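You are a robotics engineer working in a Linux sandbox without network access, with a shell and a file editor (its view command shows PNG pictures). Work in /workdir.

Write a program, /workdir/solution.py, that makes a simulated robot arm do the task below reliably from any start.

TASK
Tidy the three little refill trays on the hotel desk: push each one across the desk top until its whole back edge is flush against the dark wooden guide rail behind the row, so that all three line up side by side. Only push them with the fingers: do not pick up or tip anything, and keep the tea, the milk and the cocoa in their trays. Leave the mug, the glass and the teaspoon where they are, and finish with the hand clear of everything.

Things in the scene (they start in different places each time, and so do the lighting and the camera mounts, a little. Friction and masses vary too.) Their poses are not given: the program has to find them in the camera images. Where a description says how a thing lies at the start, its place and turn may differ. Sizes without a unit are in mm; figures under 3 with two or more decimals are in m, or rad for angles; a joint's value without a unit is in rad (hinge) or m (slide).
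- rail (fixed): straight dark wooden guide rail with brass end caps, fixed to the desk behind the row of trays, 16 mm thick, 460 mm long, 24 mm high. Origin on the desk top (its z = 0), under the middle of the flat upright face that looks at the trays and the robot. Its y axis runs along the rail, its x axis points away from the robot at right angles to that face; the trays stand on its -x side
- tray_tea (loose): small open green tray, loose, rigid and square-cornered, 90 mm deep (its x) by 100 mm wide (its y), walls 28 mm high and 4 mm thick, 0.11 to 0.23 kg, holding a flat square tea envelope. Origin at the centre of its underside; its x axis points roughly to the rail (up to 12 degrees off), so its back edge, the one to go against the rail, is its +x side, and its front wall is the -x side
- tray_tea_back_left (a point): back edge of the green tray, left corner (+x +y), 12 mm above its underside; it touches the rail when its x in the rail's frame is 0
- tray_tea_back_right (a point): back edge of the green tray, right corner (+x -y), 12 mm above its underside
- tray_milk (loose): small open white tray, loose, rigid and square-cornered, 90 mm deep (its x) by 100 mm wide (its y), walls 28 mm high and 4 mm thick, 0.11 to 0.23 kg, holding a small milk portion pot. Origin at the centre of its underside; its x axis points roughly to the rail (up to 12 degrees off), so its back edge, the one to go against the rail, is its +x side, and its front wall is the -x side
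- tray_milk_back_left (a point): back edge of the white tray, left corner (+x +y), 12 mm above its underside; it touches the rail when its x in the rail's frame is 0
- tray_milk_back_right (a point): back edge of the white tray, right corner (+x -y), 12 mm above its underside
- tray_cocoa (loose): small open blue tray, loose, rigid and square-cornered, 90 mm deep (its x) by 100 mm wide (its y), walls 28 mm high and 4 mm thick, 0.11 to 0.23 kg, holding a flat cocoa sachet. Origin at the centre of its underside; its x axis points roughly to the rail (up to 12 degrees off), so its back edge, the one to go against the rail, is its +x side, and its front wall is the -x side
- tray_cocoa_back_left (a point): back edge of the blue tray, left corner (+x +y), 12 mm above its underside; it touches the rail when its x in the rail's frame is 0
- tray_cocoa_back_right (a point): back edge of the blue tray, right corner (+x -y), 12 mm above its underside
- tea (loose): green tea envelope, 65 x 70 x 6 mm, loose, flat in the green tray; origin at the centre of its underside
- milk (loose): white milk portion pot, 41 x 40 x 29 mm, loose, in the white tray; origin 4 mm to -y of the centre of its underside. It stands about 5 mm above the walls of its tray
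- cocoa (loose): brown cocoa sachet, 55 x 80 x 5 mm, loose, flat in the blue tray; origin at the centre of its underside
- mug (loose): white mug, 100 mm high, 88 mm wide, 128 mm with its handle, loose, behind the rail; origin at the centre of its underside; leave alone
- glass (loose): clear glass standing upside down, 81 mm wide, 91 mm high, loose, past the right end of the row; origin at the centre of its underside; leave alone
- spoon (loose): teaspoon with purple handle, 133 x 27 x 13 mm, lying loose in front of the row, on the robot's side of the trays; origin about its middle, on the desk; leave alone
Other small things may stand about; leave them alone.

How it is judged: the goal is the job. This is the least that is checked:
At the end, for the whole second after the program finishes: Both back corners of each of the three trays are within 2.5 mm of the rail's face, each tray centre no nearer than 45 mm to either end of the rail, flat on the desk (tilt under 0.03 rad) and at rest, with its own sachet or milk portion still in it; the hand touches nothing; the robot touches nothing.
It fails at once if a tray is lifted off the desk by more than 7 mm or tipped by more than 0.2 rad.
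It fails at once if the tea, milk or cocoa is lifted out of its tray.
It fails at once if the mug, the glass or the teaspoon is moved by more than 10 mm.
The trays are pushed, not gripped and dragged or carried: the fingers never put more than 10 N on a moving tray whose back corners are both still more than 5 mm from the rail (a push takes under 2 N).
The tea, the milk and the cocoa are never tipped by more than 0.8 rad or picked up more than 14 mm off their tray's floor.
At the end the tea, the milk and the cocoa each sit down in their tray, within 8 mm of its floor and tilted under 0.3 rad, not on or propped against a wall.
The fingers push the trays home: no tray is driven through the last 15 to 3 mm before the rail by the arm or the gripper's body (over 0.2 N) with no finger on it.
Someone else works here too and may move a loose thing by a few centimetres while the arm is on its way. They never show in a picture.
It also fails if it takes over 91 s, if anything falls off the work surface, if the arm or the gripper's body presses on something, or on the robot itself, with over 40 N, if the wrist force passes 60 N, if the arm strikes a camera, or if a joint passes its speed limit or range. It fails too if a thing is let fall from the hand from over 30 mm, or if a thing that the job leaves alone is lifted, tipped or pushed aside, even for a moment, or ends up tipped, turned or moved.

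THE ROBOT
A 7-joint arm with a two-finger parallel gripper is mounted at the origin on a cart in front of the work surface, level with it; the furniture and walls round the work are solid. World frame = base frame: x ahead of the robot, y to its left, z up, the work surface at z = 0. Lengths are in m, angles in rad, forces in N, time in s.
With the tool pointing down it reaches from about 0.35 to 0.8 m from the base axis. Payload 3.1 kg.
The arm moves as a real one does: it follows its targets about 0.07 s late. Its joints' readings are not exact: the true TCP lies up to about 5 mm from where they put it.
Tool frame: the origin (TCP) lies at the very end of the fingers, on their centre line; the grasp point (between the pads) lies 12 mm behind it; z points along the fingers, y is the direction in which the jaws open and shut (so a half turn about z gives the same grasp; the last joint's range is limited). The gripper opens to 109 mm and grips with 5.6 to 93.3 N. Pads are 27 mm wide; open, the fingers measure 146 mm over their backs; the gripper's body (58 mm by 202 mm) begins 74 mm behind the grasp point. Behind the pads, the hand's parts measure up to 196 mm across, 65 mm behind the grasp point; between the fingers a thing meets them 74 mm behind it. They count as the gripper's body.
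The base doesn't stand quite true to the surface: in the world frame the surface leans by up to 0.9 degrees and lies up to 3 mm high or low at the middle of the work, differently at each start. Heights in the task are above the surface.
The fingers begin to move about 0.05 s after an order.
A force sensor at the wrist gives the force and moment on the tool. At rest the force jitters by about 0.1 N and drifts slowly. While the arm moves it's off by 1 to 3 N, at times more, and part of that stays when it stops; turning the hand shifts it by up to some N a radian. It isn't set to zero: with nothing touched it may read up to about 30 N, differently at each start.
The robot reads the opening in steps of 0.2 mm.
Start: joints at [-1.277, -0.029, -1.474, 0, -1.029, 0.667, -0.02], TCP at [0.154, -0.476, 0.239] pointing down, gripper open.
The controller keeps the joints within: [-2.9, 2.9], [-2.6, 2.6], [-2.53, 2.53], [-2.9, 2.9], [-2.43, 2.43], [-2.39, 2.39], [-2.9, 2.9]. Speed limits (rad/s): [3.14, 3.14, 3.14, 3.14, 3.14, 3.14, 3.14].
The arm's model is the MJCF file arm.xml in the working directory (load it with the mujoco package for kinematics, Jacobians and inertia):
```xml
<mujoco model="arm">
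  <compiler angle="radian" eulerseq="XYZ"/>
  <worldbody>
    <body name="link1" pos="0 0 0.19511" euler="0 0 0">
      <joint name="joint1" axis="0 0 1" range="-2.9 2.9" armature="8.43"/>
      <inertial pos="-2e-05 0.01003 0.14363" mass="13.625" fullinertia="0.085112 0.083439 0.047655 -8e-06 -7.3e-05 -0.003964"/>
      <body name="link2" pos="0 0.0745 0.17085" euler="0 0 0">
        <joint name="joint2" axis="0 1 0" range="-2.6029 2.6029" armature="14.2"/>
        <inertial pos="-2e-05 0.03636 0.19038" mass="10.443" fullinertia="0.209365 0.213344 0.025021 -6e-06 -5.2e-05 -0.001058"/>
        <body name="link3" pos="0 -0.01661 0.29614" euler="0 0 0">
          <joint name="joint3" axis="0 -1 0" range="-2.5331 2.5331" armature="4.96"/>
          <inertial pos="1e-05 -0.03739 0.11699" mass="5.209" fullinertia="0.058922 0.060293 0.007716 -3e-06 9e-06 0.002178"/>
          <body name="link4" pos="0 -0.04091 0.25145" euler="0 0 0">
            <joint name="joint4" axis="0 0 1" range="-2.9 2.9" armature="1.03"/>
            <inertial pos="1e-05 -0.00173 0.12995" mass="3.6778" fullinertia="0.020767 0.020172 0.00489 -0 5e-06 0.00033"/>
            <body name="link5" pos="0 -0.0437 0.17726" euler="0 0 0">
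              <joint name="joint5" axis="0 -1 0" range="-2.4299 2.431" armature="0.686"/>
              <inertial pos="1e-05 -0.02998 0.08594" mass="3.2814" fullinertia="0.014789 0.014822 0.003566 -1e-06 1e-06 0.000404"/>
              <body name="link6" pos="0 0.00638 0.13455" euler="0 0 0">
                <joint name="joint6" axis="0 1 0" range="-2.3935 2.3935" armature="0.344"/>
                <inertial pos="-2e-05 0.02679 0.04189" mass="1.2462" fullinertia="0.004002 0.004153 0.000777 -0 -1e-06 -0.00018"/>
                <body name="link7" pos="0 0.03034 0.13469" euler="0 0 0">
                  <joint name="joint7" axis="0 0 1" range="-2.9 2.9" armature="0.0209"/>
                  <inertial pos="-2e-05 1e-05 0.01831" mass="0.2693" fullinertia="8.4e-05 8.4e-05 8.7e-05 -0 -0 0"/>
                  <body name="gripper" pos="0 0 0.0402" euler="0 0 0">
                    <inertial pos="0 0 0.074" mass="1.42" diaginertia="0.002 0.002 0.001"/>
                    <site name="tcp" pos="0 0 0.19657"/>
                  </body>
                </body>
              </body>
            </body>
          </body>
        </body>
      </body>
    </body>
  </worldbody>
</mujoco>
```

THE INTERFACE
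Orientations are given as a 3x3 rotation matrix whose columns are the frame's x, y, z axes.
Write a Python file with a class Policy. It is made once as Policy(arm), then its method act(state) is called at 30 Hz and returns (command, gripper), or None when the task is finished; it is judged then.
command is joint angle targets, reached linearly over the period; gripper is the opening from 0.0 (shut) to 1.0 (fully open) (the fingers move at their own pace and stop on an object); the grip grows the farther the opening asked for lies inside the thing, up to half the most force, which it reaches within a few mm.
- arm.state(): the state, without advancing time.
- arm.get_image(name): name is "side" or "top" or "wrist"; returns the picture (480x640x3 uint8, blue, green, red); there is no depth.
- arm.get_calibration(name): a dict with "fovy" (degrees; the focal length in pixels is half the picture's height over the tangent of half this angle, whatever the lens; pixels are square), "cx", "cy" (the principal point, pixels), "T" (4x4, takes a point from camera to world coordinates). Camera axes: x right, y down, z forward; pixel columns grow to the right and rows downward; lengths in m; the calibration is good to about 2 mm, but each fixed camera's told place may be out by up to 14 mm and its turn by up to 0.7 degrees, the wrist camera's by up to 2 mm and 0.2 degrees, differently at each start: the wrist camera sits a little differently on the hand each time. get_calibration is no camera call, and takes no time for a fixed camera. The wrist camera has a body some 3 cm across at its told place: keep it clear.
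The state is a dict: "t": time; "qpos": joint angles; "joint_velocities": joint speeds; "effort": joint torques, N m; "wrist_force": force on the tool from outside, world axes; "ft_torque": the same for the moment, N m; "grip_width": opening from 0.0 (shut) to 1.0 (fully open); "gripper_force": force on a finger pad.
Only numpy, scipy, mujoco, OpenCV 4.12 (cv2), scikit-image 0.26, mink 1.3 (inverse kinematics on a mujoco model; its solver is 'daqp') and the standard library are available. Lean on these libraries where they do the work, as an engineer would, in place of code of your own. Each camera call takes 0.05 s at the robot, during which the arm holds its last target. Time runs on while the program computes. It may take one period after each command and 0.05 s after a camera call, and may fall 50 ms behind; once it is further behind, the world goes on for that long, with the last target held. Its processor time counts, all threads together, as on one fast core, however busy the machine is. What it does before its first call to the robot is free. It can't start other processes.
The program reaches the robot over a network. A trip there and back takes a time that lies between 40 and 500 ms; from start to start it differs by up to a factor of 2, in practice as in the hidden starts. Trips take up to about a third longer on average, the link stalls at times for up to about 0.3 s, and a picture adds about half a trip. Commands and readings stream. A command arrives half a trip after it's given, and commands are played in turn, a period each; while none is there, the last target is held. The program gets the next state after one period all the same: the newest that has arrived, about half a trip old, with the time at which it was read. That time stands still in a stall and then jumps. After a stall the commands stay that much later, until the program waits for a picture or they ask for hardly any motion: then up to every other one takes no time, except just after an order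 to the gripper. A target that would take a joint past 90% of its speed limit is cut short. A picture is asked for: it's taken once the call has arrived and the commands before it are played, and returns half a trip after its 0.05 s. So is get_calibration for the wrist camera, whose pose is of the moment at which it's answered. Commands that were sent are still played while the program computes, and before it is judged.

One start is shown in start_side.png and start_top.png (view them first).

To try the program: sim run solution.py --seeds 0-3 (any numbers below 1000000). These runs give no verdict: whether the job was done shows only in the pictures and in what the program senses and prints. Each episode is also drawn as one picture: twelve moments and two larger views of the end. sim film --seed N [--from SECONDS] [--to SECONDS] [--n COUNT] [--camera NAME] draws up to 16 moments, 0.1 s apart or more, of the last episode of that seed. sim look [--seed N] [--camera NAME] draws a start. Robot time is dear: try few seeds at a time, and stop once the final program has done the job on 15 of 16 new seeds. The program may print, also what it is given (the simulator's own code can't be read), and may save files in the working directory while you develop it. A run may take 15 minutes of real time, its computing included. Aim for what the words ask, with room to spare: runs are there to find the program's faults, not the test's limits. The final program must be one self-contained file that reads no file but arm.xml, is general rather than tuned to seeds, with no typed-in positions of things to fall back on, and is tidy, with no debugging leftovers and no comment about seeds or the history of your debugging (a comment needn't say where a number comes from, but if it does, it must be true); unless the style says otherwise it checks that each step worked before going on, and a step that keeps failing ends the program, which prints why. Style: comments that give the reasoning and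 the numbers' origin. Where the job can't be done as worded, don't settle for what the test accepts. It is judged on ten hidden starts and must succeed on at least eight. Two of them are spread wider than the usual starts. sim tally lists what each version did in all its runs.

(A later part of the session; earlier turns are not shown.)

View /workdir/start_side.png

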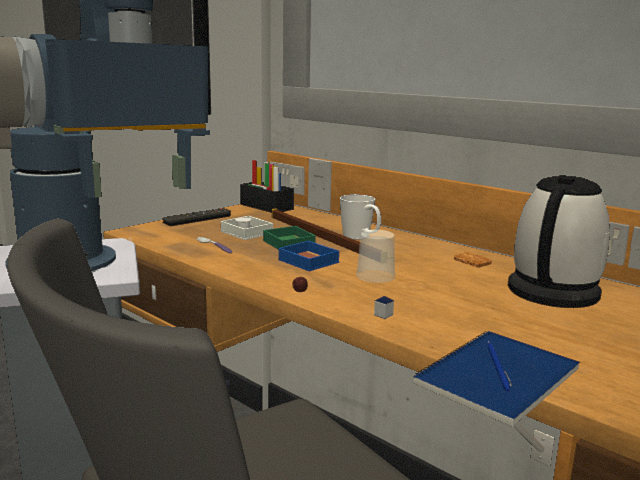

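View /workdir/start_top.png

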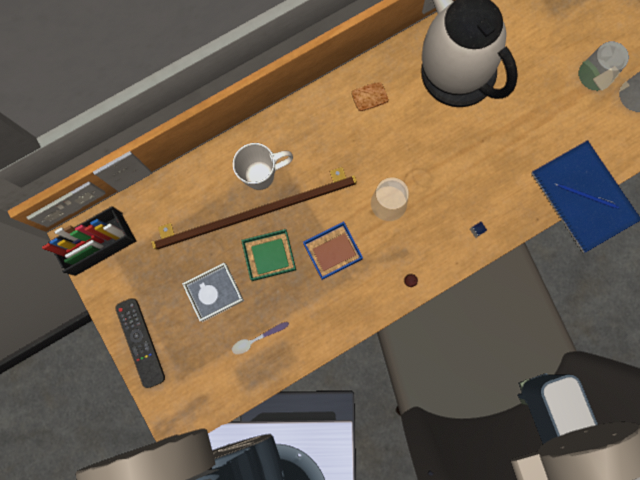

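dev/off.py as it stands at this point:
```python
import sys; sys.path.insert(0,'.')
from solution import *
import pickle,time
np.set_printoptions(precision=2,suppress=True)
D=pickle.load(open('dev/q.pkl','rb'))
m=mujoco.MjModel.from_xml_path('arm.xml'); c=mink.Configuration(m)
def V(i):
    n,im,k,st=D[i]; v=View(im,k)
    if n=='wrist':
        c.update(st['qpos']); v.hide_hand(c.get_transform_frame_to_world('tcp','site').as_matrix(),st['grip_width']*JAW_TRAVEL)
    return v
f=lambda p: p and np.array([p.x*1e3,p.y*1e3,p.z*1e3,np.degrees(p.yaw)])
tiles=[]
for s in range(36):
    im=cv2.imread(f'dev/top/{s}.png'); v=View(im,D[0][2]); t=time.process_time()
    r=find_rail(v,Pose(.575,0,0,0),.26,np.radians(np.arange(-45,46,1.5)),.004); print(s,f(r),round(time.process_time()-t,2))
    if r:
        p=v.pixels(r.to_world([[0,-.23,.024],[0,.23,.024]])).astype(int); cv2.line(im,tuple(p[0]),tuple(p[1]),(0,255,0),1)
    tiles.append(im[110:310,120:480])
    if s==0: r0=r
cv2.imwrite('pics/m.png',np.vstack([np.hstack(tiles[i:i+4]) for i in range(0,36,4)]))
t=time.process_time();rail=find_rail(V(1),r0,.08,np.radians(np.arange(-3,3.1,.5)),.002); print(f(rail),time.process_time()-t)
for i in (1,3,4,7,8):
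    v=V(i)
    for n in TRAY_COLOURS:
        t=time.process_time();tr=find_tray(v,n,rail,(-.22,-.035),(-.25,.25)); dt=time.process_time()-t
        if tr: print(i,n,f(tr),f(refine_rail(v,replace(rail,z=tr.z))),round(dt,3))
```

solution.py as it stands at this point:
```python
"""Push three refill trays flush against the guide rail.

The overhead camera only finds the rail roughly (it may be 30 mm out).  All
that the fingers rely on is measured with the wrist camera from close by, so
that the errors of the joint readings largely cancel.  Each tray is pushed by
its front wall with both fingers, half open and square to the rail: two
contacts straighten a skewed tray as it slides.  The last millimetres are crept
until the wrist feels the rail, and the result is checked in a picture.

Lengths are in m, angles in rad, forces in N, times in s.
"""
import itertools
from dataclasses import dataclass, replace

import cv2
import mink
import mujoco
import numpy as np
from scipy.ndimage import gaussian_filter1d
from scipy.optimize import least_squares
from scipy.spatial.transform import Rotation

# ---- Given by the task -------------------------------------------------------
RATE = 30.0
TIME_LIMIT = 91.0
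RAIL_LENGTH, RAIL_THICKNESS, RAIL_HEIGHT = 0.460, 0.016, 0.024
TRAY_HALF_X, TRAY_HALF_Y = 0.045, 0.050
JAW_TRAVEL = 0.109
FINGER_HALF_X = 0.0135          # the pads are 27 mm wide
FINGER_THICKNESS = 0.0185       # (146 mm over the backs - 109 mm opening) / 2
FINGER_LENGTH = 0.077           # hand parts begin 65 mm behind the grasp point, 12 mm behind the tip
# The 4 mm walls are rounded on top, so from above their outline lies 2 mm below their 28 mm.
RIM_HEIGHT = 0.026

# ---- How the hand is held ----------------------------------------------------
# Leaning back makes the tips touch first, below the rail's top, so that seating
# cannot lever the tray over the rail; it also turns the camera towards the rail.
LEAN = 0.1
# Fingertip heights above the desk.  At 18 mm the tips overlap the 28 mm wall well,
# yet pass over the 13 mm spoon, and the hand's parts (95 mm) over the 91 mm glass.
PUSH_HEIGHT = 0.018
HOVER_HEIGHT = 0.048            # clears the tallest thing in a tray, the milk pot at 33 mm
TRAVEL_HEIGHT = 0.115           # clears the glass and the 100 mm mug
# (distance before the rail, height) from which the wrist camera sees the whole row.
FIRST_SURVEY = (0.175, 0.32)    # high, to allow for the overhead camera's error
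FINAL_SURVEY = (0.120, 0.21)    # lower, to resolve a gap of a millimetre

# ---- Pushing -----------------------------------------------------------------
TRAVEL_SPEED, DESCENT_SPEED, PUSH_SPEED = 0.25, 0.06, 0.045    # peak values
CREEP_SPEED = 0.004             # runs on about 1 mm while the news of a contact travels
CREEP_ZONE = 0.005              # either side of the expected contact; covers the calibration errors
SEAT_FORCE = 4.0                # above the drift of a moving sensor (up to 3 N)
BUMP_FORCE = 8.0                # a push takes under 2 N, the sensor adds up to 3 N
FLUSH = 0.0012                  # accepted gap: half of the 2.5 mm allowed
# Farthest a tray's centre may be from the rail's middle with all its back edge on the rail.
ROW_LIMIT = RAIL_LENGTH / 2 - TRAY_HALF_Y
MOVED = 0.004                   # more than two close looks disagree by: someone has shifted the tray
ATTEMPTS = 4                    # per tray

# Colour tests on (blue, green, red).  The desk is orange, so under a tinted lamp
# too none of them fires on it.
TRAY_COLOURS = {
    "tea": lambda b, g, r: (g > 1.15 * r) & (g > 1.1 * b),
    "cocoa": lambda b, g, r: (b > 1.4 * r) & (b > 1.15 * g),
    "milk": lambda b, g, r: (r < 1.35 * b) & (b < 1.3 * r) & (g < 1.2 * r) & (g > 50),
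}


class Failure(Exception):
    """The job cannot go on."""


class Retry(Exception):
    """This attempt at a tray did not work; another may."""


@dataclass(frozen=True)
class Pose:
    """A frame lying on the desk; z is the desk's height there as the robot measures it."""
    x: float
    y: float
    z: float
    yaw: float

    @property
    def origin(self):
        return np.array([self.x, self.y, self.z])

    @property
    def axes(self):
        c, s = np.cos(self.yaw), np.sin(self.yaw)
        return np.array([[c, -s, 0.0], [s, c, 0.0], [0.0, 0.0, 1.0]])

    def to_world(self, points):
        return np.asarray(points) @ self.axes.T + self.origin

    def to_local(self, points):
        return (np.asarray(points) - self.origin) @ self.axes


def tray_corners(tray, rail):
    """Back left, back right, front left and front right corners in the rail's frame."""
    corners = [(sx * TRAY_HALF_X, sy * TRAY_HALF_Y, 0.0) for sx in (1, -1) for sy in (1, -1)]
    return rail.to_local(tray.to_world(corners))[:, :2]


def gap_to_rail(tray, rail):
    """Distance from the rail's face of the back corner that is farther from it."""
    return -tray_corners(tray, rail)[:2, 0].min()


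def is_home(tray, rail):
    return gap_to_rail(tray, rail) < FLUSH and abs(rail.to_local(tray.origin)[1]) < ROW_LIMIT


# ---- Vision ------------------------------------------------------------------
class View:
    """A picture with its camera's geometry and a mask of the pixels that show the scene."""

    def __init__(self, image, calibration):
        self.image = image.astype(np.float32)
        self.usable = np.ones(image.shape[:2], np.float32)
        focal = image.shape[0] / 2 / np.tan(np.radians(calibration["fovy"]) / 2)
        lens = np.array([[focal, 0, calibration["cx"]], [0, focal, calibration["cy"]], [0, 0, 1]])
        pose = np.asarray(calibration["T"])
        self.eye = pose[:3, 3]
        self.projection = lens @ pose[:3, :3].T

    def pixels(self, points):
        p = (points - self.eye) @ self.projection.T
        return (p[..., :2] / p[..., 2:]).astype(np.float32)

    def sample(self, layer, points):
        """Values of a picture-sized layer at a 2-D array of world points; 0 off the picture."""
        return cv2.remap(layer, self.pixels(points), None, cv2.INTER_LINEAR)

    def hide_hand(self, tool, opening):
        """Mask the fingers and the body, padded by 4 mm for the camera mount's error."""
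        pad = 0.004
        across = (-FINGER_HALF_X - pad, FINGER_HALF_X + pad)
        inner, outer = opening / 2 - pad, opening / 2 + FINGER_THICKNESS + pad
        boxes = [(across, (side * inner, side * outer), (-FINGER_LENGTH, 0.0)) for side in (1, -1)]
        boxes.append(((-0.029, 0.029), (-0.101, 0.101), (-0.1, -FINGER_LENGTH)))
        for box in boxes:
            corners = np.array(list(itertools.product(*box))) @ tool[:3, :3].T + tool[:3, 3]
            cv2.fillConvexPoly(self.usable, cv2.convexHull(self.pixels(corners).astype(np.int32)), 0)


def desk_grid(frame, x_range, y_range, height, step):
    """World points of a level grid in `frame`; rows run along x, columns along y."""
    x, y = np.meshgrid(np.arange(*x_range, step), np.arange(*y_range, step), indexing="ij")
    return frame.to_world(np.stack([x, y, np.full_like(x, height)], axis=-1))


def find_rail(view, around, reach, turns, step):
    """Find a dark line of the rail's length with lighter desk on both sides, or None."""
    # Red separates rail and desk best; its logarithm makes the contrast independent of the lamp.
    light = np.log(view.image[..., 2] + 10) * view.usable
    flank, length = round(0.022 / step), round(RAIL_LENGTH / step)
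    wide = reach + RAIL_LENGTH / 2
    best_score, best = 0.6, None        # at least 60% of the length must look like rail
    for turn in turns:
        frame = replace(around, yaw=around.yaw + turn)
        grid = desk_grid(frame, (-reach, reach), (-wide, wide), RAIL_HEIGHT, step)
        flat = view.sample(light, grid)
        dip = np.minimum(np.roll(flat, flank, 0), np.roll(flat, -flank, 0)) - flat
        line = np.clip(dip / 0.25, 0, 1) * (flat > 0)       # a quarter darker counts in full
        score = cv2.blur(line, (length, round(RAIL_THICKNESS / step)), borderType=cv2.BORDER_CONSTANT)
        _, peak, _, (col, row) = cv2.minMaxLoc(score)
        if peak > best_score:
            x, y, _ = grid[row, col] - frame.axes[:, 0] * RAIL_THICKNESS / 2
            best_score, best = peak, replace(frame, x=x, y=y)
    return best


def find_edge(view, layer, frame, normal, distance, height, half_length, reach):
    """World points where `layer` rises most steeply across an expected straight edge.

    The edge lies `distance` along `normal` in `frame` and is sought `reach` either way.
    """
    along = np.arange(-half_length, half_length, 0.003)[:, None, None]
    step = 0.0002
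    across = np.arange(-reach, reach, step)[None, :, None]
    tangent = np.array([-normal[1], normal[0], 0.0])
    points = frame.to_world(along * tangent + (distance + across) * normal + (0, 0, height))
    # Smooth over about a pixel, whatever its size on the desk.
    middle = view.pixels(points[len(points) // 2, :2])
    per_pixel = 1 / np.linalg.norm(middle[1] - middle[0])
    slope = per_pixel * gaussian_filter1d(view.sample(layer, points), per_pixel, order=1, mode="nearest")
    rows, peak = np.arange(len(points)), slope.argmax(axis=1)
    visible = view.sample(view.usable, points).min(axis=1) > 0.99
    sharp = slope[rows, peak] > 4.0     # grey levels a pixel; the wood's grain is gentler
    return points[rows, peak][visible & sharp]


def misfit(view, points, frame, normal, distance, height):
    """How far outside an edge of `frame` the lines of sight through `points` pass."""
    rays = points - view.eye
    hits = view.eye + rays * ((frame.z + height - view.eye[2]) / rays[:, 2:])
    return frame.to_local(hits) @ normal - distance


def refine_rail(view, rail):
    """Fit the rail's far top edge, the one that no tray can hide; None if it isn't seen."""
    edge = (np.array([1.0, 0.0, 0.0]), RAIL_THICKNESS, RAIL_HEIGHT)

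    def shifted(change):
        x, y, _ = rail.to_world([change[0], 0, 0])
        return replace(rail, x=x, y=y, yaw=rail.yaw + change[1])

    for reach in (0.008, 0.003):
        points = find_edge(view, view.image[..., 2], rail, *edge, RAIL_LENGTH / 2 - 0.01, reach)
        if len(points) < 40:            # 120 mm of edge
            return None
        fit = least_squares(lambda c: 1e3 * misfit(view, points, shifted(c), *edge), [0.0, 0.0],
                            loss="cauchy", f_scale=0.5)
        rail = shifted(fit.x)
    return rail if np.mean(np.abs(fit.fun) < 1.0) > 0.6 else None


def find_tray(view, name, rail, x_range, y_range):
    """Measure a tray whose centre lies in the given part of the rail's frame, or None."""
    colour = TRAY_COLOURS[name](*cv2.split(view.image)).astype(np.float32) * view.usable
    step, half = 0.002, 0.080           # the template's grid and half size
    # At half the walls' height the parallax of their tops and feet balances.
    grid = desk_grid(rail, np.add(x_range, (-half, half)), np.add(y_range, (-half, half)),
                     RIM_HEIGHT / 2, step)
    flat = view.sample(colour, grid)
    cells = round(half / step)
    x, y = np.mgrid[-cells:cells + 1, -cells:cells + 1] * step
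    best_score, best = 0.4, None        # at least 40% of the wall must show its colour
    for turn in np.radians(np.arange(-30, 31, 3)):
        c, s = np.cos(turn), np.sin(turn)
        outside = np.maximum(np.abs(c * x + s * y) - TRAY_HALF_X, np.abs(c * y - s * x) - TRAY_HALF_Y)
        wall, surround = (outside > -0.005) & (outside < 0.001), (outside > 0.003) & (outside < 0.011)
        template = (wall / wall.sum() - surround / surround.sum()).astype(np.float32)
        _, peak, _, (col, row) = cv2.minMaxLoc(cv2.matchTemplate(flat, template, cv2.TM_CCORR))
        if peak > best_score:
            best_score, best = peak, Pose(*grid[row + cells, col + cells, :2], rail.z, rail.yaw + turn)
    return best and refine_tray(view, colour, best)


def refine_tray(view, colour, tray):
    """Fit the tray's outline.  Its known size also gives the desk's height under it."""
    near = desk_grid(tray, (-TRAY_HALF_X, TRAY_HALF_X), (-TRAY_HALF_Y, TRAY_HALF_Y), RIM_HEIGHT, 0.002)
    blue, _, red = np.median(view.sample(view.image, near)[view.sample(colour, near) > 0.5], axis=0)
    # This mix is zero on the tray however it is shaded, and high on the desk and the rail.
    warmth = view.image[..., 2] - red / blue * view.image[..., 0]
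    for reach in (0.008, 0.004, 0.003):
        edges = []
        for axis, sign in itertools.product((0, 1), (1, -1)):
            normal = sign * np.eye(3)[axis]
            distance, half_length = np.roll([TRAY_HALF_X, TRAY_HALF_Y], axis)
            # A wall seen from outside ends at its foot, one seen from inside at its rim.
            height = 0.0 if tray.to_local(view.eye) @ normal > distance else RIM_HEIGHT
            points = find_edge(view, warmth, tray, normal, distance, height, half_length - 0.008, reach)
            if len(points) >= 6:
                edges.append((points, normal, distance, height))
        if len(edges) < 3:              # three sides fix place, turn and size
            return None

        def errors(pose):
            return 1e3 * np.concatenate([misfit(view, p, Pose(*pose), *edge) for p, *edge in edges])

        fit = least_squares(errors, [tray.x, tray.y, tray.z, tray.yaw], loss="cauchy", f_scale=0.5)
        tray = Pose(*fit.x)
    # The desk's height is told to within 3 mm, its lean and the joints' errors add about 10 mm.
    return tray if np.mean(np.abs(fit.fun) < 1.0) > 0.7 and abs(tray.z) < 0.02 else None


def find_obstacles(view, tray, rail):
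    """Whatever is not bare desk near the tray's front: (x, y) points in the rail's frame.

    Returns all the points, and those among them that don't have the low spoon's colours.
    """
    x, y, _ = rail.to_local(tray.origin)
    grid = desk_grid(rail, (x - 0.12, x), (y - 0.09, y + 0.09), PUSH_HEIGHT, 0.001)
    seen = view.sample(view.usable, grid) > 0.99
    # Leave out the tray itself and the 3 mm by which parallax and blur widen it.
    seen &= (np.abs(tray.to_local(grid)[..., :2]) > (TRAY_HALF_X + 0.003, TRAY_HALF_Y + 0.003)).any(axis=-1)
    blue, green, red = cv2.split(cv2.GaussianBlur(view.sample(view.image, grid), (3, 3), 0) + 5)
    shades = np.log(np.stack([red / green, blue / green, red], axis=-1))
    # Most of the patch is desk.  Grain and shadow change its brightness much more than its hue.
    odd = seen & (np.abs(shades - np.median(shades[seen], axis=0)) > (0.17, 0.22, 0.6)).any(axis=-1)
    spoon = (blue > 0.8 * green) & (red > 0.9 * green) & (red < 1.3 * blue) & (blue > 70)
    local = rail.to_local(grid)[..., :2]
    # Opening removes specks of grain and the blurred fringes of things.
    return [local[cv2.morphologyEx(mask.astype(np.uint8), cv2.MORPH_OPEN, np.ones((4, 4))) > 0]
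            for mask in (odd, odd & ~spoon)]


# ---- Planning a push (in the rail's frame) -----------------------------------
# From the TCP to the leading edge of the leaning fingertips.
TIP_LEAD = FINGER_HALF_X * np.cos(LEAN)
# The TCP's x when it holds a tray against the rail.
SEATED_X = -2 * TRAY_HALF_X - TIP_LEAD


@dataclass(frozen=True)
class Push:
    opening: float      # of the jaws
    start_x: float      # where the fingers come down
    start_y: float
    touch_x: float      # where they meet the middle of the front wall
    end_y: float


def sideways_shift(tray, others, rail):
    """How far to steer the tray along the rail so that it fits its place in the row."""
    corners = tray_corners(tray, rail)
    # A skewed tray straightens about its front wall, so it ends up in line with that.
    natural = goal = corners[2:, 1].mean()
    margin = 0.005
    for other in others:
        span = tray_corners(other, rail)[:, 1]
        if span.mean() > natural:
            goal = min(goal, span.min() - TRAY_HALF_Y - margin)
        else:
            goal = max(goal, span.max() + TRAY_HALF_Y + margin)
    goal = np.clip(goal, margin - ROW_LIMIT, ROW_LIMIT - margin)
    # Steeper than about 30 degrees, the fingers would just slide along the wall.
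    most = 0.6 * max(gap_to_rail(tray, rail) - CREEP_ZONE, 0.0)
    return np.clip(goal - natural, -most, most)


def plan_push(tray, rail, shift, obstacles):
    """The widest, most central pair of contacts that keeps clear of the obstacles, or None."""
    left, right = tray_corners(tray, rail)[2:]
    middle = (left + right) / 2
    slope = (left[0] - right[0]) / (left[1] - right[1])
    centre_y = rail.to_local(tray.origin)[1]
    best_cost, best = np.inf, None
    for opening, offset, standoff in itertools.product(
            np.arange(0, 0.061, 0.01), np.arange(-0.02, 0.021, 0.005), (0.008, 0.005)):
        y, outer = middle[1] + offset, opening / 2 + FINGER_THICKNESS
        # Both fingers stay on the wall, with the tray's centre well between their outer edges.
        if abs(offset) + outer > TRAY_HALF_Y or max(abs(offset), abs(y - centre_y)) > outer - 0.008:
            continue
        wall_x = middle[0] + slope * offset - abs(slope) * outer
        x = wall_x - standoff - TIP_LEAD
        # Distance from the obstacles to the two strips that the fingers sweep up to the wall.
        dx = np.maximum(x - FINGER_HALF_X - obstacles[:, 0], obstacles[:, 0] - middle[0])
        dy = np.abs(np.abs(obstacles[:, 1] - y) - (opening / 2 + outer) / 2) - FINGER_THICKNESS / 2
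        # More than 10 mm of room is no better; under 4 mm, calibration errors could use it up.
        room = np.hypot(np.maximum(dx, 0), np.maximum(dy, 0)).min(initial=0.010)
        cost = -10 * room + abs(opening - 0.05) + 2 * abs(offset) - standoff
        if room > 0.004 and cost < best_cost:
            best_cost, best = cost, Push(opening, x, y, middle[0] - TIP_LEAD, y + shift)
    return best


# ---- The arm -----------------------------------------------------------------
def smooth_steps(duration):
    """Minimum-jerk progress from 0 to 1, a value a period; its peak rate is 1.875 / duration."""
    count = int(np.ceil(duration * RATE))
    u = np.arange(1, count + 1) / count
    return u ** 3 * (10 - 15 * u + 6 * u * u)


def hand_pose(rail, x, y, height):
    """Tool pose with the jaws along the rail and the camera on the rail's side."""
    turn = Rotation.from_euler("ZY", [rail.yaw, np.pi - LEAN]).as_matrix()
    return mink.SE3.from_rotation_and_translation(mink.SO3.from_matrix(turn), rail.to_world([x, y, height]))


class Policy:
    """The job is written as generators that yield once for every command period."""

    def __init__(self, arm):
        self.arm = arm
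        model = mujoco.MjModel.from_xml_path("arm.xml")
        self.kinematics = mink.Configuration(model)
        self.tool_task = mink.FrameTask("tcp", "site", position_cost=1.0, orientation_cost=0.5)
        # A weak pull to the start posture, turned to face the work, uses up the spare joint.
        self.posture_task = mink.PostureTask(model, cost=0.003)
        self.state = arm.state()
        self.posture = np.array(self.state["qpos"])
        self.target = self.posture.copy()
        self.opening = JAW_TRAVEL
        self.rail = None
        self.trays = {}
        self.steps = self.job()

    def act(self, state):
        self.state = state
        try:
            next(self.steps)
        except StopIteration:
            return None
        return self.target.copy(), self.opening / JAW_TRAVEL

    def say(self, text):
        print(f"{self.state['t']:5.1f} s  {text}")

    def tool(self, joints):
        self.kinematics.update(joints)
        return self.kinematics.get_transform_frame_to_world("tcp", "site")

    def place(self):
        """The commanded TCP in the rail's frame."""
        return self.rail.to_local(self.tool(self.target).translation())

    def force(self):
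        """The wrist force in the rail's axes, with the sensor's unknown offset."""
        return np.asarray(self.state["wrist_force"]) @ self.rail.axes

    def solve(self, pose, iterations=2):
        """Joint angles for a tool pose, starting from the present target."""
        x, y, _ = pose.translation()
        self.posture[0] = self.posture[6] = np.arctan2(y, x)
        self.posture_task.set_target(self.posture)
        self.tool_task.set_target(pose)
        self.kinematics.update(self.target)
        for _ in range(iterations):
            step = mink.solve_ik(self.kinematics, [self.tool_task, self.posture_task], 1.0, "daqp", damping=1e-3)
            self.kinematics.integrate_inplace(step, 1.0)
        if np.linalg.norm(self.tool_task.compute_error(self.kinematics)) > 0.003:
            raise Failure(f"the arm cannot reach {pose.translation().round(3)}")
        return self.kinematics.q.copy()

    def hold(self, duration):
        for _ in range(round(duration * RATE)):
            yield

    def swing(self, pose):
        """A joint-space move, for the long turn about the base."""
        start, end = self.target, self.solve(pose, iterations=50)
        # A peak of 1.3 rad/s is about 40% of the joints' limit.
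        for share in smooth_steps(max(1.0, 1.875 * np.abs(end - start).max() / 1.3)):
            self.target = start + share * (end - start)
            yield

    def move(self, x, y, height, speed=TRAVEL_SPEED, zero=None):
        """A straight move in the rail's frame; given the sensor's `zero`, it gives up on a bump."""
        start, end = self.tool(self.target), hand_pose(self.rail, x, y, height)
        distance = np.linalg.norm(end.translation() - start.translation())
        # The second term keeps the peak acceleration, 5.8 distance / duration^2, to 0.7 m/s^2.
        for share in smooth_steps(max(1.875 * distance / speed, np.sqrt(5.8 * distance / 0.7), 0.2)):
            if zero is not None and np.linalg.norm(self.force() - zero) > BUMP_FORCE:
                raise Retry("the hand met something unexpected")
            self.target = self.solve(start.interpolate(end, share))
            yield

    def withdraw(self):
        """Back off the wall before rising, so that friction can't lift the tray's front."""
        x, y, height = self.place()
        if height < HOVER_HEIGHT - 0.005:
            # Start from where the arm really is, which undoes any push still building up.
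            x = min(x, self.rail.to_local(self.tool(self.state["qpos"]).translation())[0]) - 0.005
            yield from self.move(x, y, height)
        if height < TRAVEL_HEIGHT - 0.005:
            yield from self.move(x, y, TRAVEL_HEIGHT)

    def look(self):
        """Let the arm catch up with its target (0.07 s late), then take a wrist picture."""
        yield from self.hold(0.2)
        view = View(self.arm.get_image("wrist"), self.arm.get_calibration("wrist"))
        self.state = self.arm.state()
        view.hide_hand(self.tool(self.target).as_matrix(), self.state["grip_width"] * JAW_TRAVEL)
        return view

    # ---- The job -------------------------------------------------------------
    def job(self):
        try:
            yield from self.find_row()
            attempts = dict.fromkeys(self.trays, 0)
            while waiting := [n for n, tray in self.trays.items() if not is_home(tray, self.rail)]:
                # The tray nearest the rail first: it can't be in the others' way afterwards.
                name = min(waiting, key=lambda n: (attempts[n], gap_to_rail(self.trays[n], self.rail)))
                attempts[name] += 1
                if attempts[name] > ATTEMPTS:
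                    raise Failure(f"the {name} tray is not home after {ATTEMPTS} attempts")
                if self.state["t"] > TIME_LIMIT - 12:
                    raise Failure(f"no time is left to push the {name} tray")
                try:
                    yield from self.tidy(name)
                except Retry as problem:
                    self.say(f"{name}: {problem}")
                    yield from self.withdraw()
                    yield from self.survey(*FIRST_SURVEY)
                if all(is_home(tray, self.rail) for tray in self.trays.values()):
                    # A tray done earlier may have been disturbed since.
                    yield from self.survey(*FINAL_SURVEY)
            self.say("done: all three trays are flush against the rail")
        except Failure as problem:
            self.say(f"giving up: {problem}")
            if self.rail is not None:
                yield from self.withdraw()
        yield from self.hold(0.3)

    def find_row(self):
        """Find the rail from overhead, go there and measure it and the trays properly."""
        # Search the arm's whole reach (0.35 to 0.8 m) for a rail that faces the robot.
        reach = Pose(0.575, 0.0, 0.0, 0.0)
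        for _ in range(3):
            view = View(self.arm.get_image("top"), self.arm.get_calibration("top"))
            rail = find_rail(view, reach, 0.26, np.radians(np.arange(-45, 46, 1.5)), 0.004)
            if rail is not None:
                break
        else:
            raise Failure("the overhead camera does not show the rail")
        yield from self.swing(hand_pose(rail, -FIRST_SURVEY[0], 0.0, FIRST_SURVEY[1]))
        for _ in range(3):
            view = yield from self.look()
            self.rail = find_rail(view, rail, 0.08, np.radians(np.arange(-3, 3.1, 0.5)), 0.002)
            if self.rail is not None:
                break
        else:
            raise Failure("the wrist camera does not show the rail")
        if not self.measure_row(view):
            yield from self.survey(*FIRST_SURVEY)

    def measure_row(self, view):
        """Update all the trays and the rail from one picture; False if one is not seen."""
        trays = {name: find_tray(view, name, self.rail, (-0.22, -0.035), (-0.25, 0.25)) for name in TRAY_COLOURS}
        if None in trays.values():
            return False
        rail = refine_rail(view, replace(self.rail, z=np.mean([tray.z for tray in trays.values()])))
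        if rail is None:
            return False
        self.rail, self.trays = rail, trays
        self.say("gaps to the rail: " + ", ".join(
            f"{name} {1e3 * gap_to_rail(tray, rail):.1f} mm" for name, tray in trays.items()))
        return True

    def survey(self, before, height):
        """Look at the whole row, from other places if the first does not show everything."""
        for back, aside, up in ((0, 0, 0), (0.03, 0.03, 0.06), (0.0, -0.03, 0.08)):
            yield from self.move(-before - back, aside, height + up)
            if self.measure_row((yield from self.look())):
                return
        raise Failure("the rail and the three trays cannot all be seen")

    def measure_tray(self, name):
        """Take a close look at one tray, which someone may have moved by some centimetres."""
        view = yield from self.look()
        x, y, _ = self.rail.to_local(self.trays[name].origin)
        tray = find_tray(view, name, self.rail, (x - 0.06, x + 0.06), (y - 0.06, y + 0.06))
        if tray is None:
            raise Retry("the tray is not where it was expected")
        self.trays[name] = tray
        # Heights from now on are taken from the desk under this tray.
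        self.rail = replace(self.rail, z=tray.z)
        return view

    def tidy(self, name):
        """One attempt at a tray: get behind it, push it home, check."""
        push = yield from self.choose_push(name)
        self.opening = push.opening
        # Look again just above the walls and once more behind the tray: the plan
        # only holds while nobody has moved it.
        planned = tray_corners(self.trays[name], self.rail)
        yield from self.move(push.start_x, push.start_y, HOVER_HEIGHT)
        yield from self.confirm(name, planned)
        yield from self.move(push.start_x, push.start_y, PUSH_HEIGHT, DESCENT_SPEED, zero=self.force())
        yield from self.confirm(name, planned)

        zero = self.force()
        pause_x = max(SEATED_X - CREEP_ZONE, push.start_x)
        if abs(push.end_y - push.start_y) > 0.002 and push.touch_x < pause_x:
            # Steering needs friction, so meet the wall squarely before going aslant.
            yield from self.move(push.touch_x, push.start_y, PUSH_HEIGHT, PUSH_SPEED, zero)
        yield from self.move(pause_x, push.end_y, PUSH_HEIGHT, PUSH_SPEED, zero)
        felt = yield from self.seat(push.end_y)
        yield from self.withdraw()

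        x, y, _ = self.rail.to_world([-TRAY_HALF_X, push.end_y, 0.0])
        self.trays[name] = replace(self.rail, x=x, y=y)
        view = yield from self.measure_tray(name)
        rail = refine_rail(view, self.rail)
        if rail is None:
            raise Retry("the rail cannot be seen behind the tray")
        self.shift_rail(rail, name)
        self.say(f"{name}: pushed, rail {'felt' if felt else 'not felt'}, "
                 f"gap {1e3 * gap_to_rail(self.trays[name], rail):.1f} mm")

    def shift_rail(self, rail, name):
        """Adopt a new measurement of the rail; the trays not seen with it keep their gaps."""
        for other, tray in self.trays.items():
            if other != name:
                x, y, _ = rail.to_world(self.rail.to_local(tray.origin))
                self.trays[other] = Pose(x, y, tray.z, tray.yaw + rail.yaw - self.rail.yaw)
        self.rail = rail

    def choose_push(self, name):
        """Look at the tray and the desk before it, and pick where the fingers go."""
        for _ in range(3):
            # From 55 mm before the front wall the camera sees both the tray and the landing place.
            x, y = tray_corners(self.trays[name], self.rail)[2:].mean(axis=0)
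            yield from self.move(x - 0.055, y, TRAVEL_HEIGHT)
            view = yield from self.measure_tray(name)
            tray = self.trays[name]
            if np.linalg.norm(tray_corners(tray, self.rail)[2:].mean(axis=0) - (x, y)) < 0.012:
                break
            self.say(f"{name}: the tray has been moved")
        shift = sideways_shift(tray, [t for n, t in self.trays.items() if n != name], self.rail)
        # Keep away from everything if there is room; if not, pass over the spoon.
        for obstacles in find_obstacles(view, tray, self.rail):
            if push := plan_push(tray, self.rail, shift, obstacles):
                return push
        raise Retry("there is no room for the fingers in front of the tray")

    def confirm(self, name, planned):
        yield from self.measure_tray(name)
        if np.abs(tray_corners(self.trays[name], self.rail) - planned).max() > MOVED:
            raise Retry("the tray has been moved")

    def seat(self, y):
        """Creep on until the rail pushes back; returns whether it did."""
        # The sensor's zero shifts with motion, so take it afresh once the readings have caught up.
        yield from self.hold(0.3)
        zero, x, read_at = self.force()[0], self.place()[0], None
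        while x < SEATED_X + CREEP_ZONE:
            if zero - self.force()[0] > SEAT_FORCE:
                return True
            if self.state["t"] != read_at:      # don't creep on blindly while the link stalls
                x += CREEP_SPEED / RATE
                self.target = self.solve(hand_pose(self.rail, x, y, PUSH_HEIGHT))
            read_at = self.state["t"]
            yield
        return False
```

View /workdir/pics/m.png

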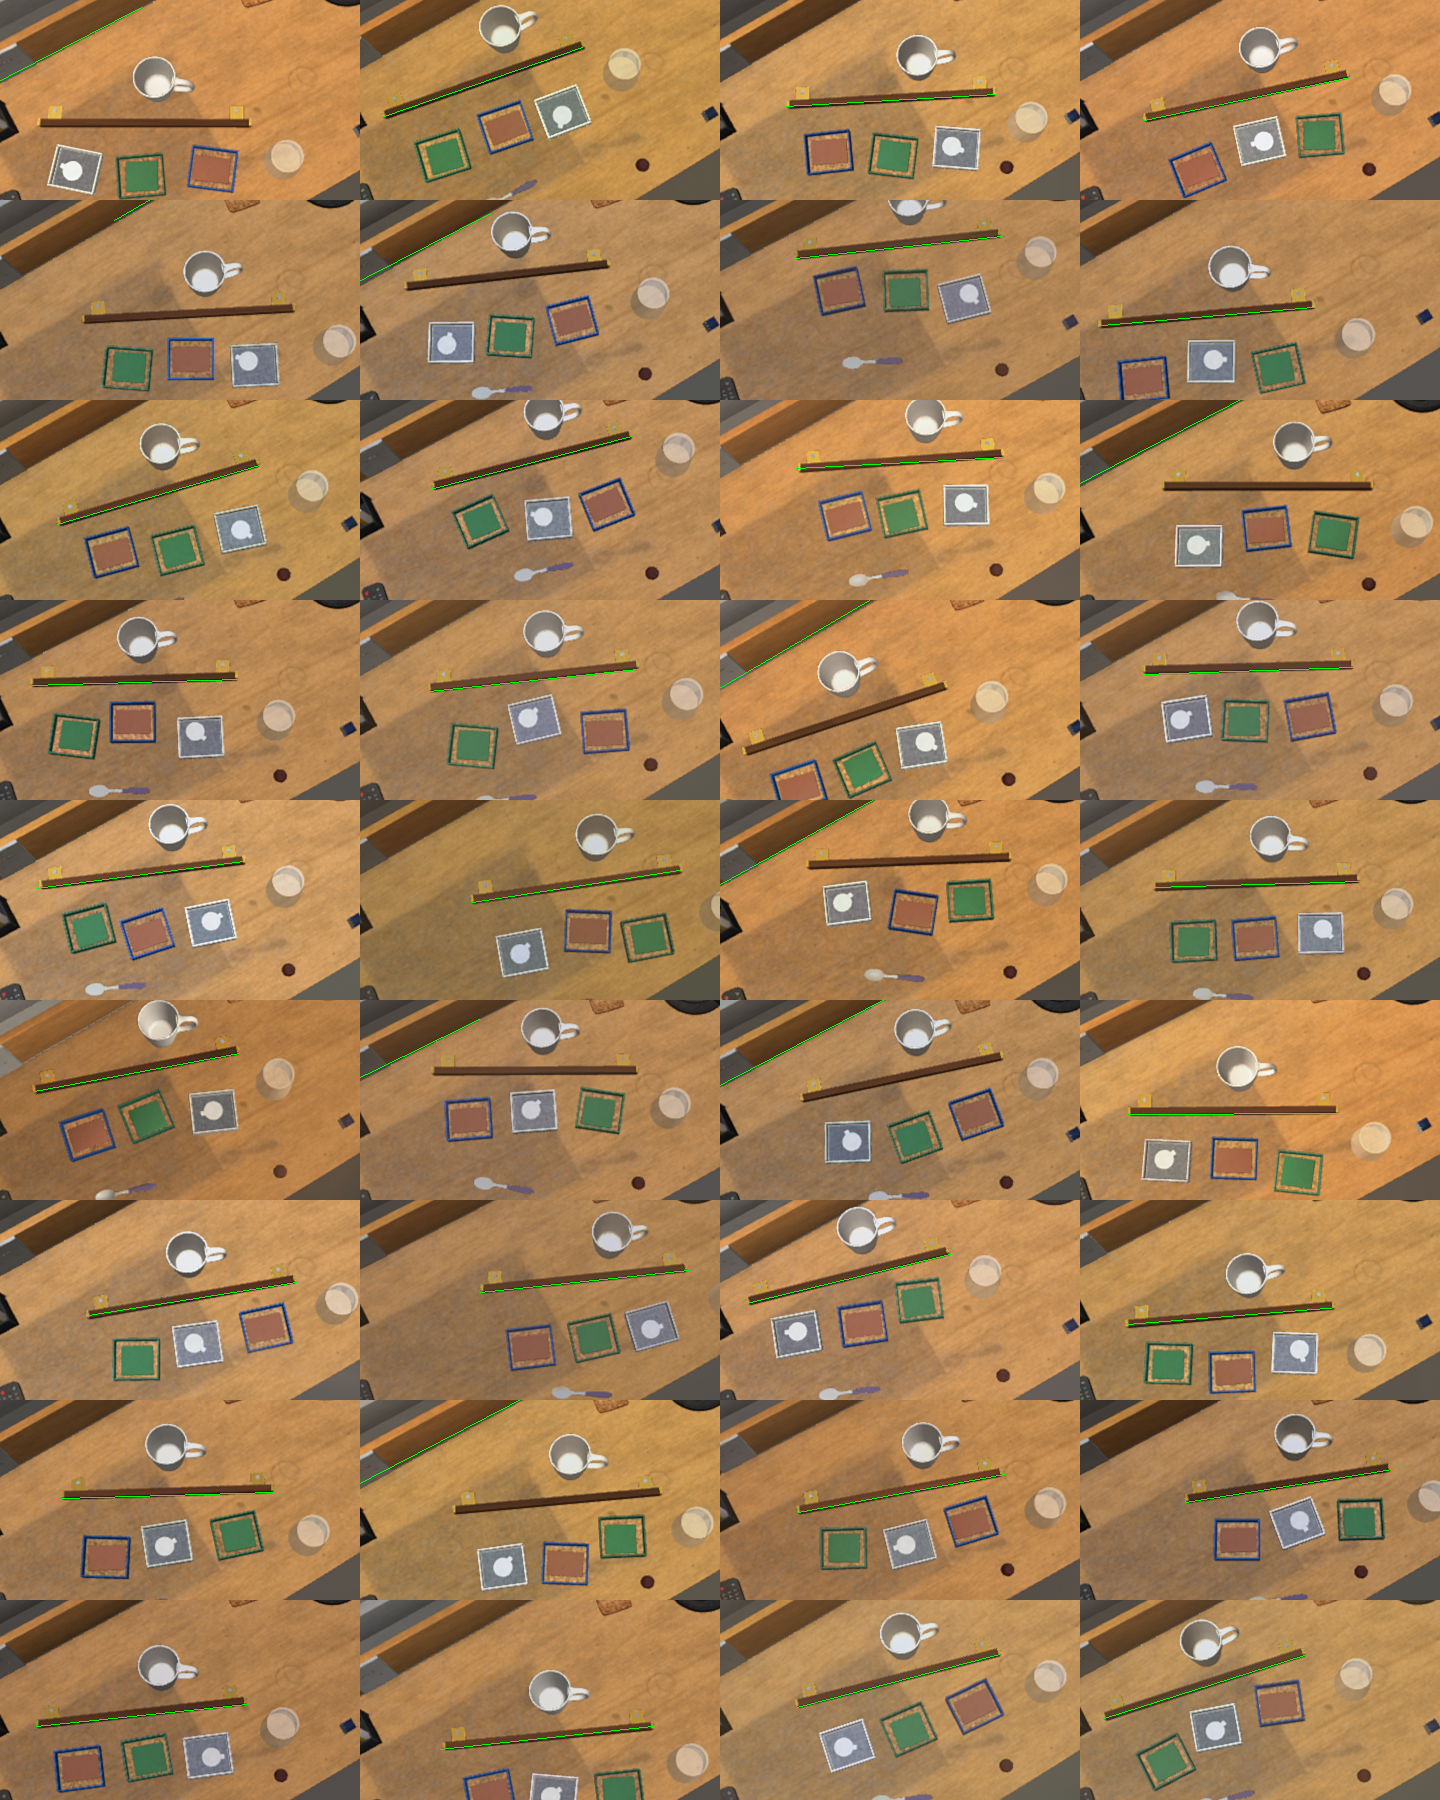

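```bash
cd /workdir; python - <<'E'
s=open('solution.py').read()
a=s.index('def find_rail'); b=s.index('def find_edge')
s=s[:a]+'''def find_rail(view, around, reach, turns, step):
    """Find a dark line of the rail's length with bare desk on both sides, or None."""
    # Red less blue is high on the desk alone: lower on the rail, nil on the grey walls.
    # Its logarithm makes the contrast independent of the lamp.
    wood = np.log(np.maximum(view.image[..., 2] - view.image[..., 0], 0) + 10) * view.usable
    flank = round(0.022 / step)
    beyond = 0.06                       # the line must not go on for this far past the rail's ends
    along = np.abs(np.arange(-(n := round((RAIL_LENGTH / 2 + beyond) / step)), n + 1)) * step
    lengthwise = np.where(along < RAIL_LENGTH / 2, 1.0, -2.0) * step / RAIL_LENGTH
    crosswise = cv2.getGaussianKernel(2 * flank + 1, RAIL_THICKNESS / 4 / step)
    wide = reach + RAIL_LENGTH / 2 + beyond
    best_score, best = 0.55, None       # over half of the length must look like rail
    for turn in turns:
        frame = replace(around, yaw=around.yaw + turn)
        grid = desk_grid(frame, (-reach, reach), (-wide, wide), RAIL_HEIGHT, step)
        flat = view.sample(wood, grid)
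        dip = np.minimum(np.roll(flat, flank, 0), np.roll(flat, -flank, 0)) - flat
        line = np.clip(dip / 0.3, 0, 1) * (flat > 0)        # a quarter darker counts in full
        score = cv2.sepFilter2D(line, -1, lengthwise, crosswise, borderType=cv2.BORDER_CONSTANT)
        _, peak, _, (col, row) = cv2.minMaxLoc(score)
        if peak > best_score:
            x, y, _ = grid[row, col] - frame.axes[:, 0] * RAIL_THICKNESS / 2
            best_score, best = peak, replace(frame, x=x, y=y)
    return best


'''+s[b:]
s=s.replace('''    along = np.abs(np.arange(-(n := round((RAIL_LENGTH / 2 + beyond) / step)), n + 1)) * step
''','''    cells = round((RAIL_LENGTH / 2 + beyond) / step)
    along = np.abs(np.arange(-cells, cells + 1)) * step
''')
open('solution.py','w').write(s)
E
python dev/off.py
```

```text
0 [559.  26.   0.   0.] 0.34
1 [656.58  69.2    0.    19.5 ] 0.34
2 [612.73 -32.07   0.     3.  ] 0.31
3 [616.45 -21.86   0.    12.  ] 0.31
4 [578.66 -69.9    0.     3.  ] 0.31
5 [665.03  23.54   0.     6.  ] 0.3
6 [736.63 -45.35   0.     6.  ] 0.28
7 [576.06  66.47   0.     6.  ] 0.25
8 [627.45  -6.09   0.    18.  ] 0.24
9 [700.27 -34.76   0.    15.  ] 0.25
10 [699.49 -52.39   0.     4.5 ] 0.3
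11 [639. -66.   0.   0.] 0.29
12 [657.56  56.18   0.     1.5 ] 0.34
13 [659.37 -37.39   0.     6.  ] 0.29
14 [569.82  67.71   0.    18.  ] 0.26
15 [683.54 -19.17   0.     1.5 ] 0.26
16 [718.6 265.7   0.   25.5] 0.26
17 [ 644.   -128.79    0.      9.  ] 0.26
18 [698.92 -71.61   0.     3.  ] 0.23
19 [648.18 -44.1    0.     1.5 ] 0.26
20 [678.32  52.63   0.    12.  ] 0.22
21 [675. -34.   0.   0.] 0.25
22 [658.4  -56.08   0.    13.5 ] 0.28
23 [587.   6.   0.   0.] 0.33
24 [615.48 -76.61   0.     9.  ] 0.32
25 [ 655.16 -150.44    0.      6.  ] 0.28
26 [666.66  59.76   0.    15.  ] 0.22
27 [577.51  14.34   0.     6.  ] 0.22
28 [623.56 -20.74   0.     1.5 ] 0.27
29 [610.29 -91.51   0.     4.5 ] 0.2
30 [625.63 -53.67   0.    10.5 ] 0.23
31 [ 645.44 -112.36    0.      9.  ] 0.28
32 [579.4   34.65   0.     6.  ] 0.33
33 [525.79 -67.51   0.     6.  ] 0.25
34 [657.77 -46.15   0.    15.  ] 0.33
35 [647.7  70.3   0.   19.5] 0.3
[546.93  33.89   0.     0.5 ] 0.05287487999999918
1 tea [441.62  39.56   1.41   5.86] [549.29  33.92   1.41   0.41] 0.074
1 cocoa [ 459.01 -115.33   -0.46   -6.83] [549.72  33.92  -0.46   0.41] 0.066
1 milk [453.85 179.02   7.1  -10.78] [547.99  33.9    7.1    0.42] 0.063
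3 tea [441.12  38.69   2.27   5.8 ] [548.16  33.91   2.27   0.29] 0.045
3 cocoa [ 458.4  -116.07    0.3    -6.88] [548.84  33.91   0.3    0.29] 0.058
3 milk [453.46 178.22   6.44 -10.84] [546.71  33.89   6.44   0.29] 0.057
4 tea [441.37  38.34   2.81   5.79] None 0.055
4 milk [453.44 177.98   5.38 -10.92] None 0.067
7 tea [441.27  37.99   2.88   5.81] None 0.051
7 milk [453.39 177.99   5.13 -10.89] None 0.057
8 tea [441.88  39.01   3.53   5.78] None 0.074
8 cocoa [ 459.09 -115.65    1.54   -7.  ] None 0.087
```

```bash
cd /workdir; python - <<'E'
s=open('solution.py').read()
def rep(a,b,n=1):
    global s
    assert s.count(a)>=1,a
    s=s.replace(a,b)
def between(a,b,new):
    global s
    i=s.index(a); j=s.index(b,i); s=s[:i]+new+s[j:]
between('def tray_corners','# ---- Vision','''def in_frame(pose, frame):
    """`pose` as seen from `frame`; z stays the desk's height."""
    x, y, _ = frame.to_local(pose.origin)
    return Pose(x, y, pose.z, pose.yaw - frame.yaw)


# Trays are kept in the rail's frame, so that their gaps outlast a new measurement of the rail.
def corners_of(tray):
    """The (x, y) of a tray's back left, back right, front left and front right corners."""
    return tray.to_world([(sx * TRAY_HALF_X, sy * TRAY_HALF_Y, 0.0) for sx in (1, -1) for sy in (1, -1)])[:, :2]


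def gap_of(tray):
    """Distance from the rail's face of the back corner that is farther from it."""
    return -corners_of(tray)[:2, 0].min()


def is_home(tray):
    return gap_of(tray) < FLUSH and abs(tray.y) < ROW_LIMIT


''')
rep('''    flank = round(0.022 / step)
''','''    flank = round(0.022 / step)
    # The foot of the desk's back board is such a line too, but has no trays before it.
    colours = [TRAY_COLOURS[name](*cv2.split(view.image)).astype(np.float32) for name in ("tea", "cocoa")]
    row_size = (round(RAIL_LENGTH / step), round(0.16 / step))
''')
rep('''        _, peak, _, (col, row) = cv2.minMaxLoc(score)
''','''        before = grid - 0.11 * frame.axes[:, 0]
        for colour in colours:
            # A tray's rim alone covers 2% of the row; ask for a quarter of that.
            score *= cv2.blur(view.sample(colour, before), row_size, borderType=cv2.BORDER_CONSTANT) > 0.005
        _, peak, _, (col, row) = cv2.minMaxLoc(score)
''')
rep('''"""Measure a tray whose centre lies in the given part of the rail's frame, or None."""''','''"""World pose of a tray whose centre lies in the given part of the rail's frame, or None."""''')
rep('''    x, y, _ = rail.to_local(tray.origin)
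    grid = desk_grid(rail, (x - 0.12, x), (y - 0.09, y + 0.09), PUSH_HEIGHT, 0.001)
''','''    grid = desk_grid(rail, (tray.x - 0.12, tray.x), (tray.y - 0.09, tray.y + 0.09), PUSH_HEIGHT, 0.001)
    local = rail.to_local(grid)
''')
rep("tray.to_local(grid)[..., :2]","tray.to_local(local)[..., :2]")
rep('''    local = rail.to_local(grid)[..., :2]
''','')
rep("np.ones((4, 4))) > 0]","np.ones((4, 4))) > 0, :2]")
rep("def sideways_shift(tray, others, rail)","def sideways_shift(tray, others)")
rep('''    corners = tray_corners(tray, rail)
''','')
rep("goal = corners[2:, 1]","goal = corners_of(tray)[2:, 1]")
rep("tray_corners(other, rail)","corners_of(other)")
rep("max(gap_to_rail(tray, rail)","max(gap_of(tray)")
rep("def plan_push(tray, rail, shift","def plan_push(tray, shift")
rep("tray_corners(tray, rail)[2:]","corners_of(tray)[2:]")
rep('''    centre_y = rail.to_local(tray.origin)[1]
''','')
rep("y - centre_y","y - tray.y")
rep("is_home(tray, self.rail)","is_home(tray)")
rep("gap_to_rail(self.trays[n], self.rail)","gap_of(self.trays[n])")
between("    def measure_row","    def survey",'''    def measure_row(self, view):
        """Update all the trays and the rail from one picture; False if one is not seen."""
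        trays, rails = {}, []
        for name in TRAY_COLOURS:
            tray = find_tray(view, name, self.rail, (-0.22, -0.035), (-0.25, 0.25))
            # The desk leans, so each gap is measured with the rail at that tray's height.
            rail = tray and refine_rail(view, replace(self.rail, z=tray.z))
            if rail is None:
                return False
            trays[name] = in_frame(tray, rail)
            rails.append(rail)
        self.rail, self.trays = sorted(rails, key=lambda rail: rail.z)[1], trays
        self.say("gaps to the rail: " + ", ".join(f"{n} {1e3 * gap_of(t):.1f} mm" for n, t in trays.items()))
        return True

''')
between("    def measure_tray","    def tidy",'''    def measure_tray(self, name, with_rail=False):
        """Take a close look at one tray, which someone may have moved by some centimetres."""
        view = yield from self.look()
        last, leeway = self.trays[name], np.array([-0.06, 0.06])
        tray = find_tray(view, name, self.rail, last.x + leeway, last.y + leeway)
        if tray is None:
            raise Retry("the tray is not where it was expected")
        # Heights from now on are taken from the desk under this tray.
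        rail = replace(self.rail, z=tray.z)
        if with_rail and (rail := refine_rail(view, rail)) is None:
            raise Retry("the rail cannot be seen behind the tray")
        self.rail, self.trays[name] = rail, in_frame(tray, rail)
        return view

''')
rep("tray_corners(self.trays[name], self.rail)","corners_of(self.trays[name])")
between("        x, y, _ = self.rail.to_world([-TRAY_HALF_X","    def choose_push",'''        self.trays[name] = Pose(-TRAY_HALF_X, push.end_y, self.rail.z, 0.0)
        yield from self.measure_tray(name, with_rail=True)
        self.say(f"{name}: pushed, rail {'felt' if felt else 'not felt'}, gap {1e3 * gap_of(self.trays[name]):.1f} mm")

''')
rep("tray_corners(tray, self.rail)","corners_of(tray)")
rep("if n != name], self.rail)","if n != name])")
rep("plan_push(tray, self.rail, shift","plan_push(tray, shift")
open('solution.py','w').write(s)
E
cat >> dev/off.py <<'E'
for i,n in ((4,'tea'),(7,'milk'),(8,'cocoa'),(3,'tea')):
    v=V(i); tr=find_tray(v,n,rail,(-.22,-.035),(-.25,.25)); r=replace(rail,z=tr.z); l=in_frame(tr,r)
    o=find_obstacles(v,l,r); print(n,[len(x) for x in o],plan_push(l,0,o[0]))
E
python dev/off.py; grep -n "tray_corners\|gap_to_rail" solution.py
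cat > dev/mk.py <<'E'
# builds an instrumented copy of the solution that saves pictures and a trace
s=open('solution.py').read()
s+='''
import pickle,os,time
_P=Policy; _pp=plan_push; _V=View
LOG=dict(views=[],trace=[],plans=[])
class View(_V):
    def __init__(s,im,k):
        _V.__init__(s,im,k); LOG['views'].append([im,k])
    def hide_hand(s,tool,o):
        _V.hide_hand(s,tool,o); LOG['views'][-1]+=[tool,o]
def plan_push(tray,shift,obs):
    p=_pp(tray,shift,obs); print('      plan',np.round([tray.x*1e3,tray.y*1e3,tray.z*1e3,np.degrees(tray.yaw)],1),'shift %.1f'%(shift*1e3),'obs',len(obs),p and np.round(np.array(list(p.__dict__.values()))*1e3,1)); return p
class Policy(_P):
    def act(s,st):
        r=_P.act(s,st)
        if s.rail is not None:
            LOG['trace'].append(np.r_[st['t'],s.place(),s.rail.to_local(s.tool(st['qpos']).translation()),np.asarray(st['wrist_force'])@s.rail.axes,s.target])
        if r is None:
            n=len([f for f in os.listdir('dev/logs')]); pickle.dump(LOG,open(f'dev/logs/{n}.pkl','wb')); print('log',n, 'final y',{k:round(t.y*1e3) for k,t in s.trays.items()})
        return r
    def measure_tray(s,name,with_rail=False):
        v=yield from _P.measure_tray(s,name,with_rail); t=s.trays[name]; LOG['views'][-1]+=[name,dict(s.rail.__dict__)]
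        s.say('   see %s %s'%(name,np.round([t.x*1e3,t.y*1e3,t.z*1e3,np.degrees(t.yaw)],1))); return v
    def measure_row(s,view):
        ok=_P.measure_row(s,view); print('      row',ok,np.round([s.rail.x,s.rail.y,s.rail.yaw],4),{n:np.round([t.x*1e3,t.y*1e3,t.z*1e3,np.degrees(t.yaw)],1).tolist() for n,t in s.trays.items()}); return ok
'''
import sys
if len(sys.argv)>1: s+=open(sys.argv[1]).read()
open('dev/traced.py','w').write(s)
E
mkdir -p dev/logs; python dev/mk.py
```

```text
0 [559.  26.   0.   0.] 0.62
1 [656.58  69.2    0.    19.5 ] 0.58
2 [612.73 -32.07   0.     3.  ] 0.58
3 [616.45 -21.86   0.    12.  ] 0.64
4 [578.66 -69.9    0.     3.  ] 0.53
5 [665.03  23.54   0.     6.  ] 0.48
6 [736.63 -45.35   0.     6.  ] 0.61
7 [576.06  66.47   0.     6.  ] 0.54
8 [627.45  -6.09   0.    18.  ] 0.52
9 [700.27 -34.76   0.    15.  ] 0.57
10 [699.49 -52.39   0.     4.5 ] 0.52
11 [639. -66.   0.   0.] 0.51
12 [657.56  56.18   0.     1.5 ] 0.51
13 [659.37 -37.39   0.     6.  ] 0.55
14 [569.82  67.71   0.    18.  ] 0.51
15 [683.54 -19.17   0.     1.5 ] 0.54
16 [667.76  35.89   0.     6.  ] 0.56
17 [ 644.   -128.79    0.      9.  ] 0.57
18 [698.92 -71.61   0.     3.  ] 0.55
19 [648.18 -44.1    0.     1.5 ] 0.56
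20 [678.32  52.63   0.    12.  ] 0.63
21 [675. -34.   0.   0.] 0.61
22 [658.4  -56.08   0.    13.5 ] 0.6
23 [587.   6.   0.   0.] 0.56
24 [615.48 -76.61   0.     9.  ] 0.58
25 [ 655.16 -150.44    0.      6.  ] 0.51
26 [666.66  59.76   0.    15.  ] 0.55
27 [577.51  14.34   0.     6.  ] 0.52
28 [623.56 -20.74   0.     1.5 ] 0.53
29 [610.29 -91.51   0.     4.5 ] 0.52
30 [625.63 -53.67   0.    10.5 ] 0.55
31 [ 645.44 -112.36    0.      9.  ] 0.54
32 [579.4   34.65   0.     6.  ] 0.48
33 [525.79 -67.51   0.     6.  ] 0.49
34 [657.77 -46.15   0.    15.  ] 0.53
35 [647.7  70.3   0.   19.5] 0.56
[546.93  33.89   0.     0.5 ] 0.15112117199999986
1 tea [441.62  39.56   1.41   5.86] [549.29  33.92   1.41   0.41] 0.112
1 cocoa [ 459.01 -115.33   -0.46   -6.83] [549.72  33.92  -0.46   0.41] 0.088
1 milk [453.85 179.02   7.1  -10.78] [547.99  33.9    7.1    0.42] 0.1
3 tea [441.12  38.69   2.27   5.8 ] [548.16  33.91   2.27   0.29] 0.074
3 cocoa [ 458.4  -116.07    0.3    -6.88] [548.84  33.91   0.3    0.29] 0.09
3 milk [453.46 178.22   6.44 -10.84] [546.71  33.89   6.44   0.29] 0.093
4 tea [441.37  38.34   2.81   5.79] None 0.085
4 milk [453.44 177.98   5.38 -10.92] None 0.1
7 tea [441.27  37.99   2.88   5.81] None 0.082
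7 milk [453.39 177.99   5.13 -10.89] None 0.096
8 tea [441.88  39.01   3.53   5.78] None 0.093
8 cocoa [ 459.09 -115.65    1.54   -7.  ] None 0.086
tea [4, 0] Push(opening=np.float64(0.05), start_x=np.float64(-0.1757840418092197), start_y=np.float64(0.0012150203633089912), touch_x=np.float64(-0.1637550957695183), end_y=np.float64(0.0012150203633089912))
milk [549, 549] Push(opening=np.float64(0.05), start_x=np.float64(-0.16658508587393472), start_y=np.float64(0.15379808440847906), touch_x=np.float64(-0.14982068298005624), end_y=np.float64(0.15379808440847906))
cocoa [0, 0] Push(opening=np.float64(0.05), start_x=np.float64(-0.1609186326244113), start_y=np.float64(-0.14290114412785176), touch_x=np.float64(-0.14719489587400797), end_y=np.float64(-0.14290114412785176))
tea [0, 0] Push(opening=np.float64(0.05), start_x=np.float64(-0.17603531422889573), start_y=np.float64(0.0015667850276939212), touch_x=np.float64(-0.16400065477437525), end_y=np.float64(0.0015667850276939212))
```

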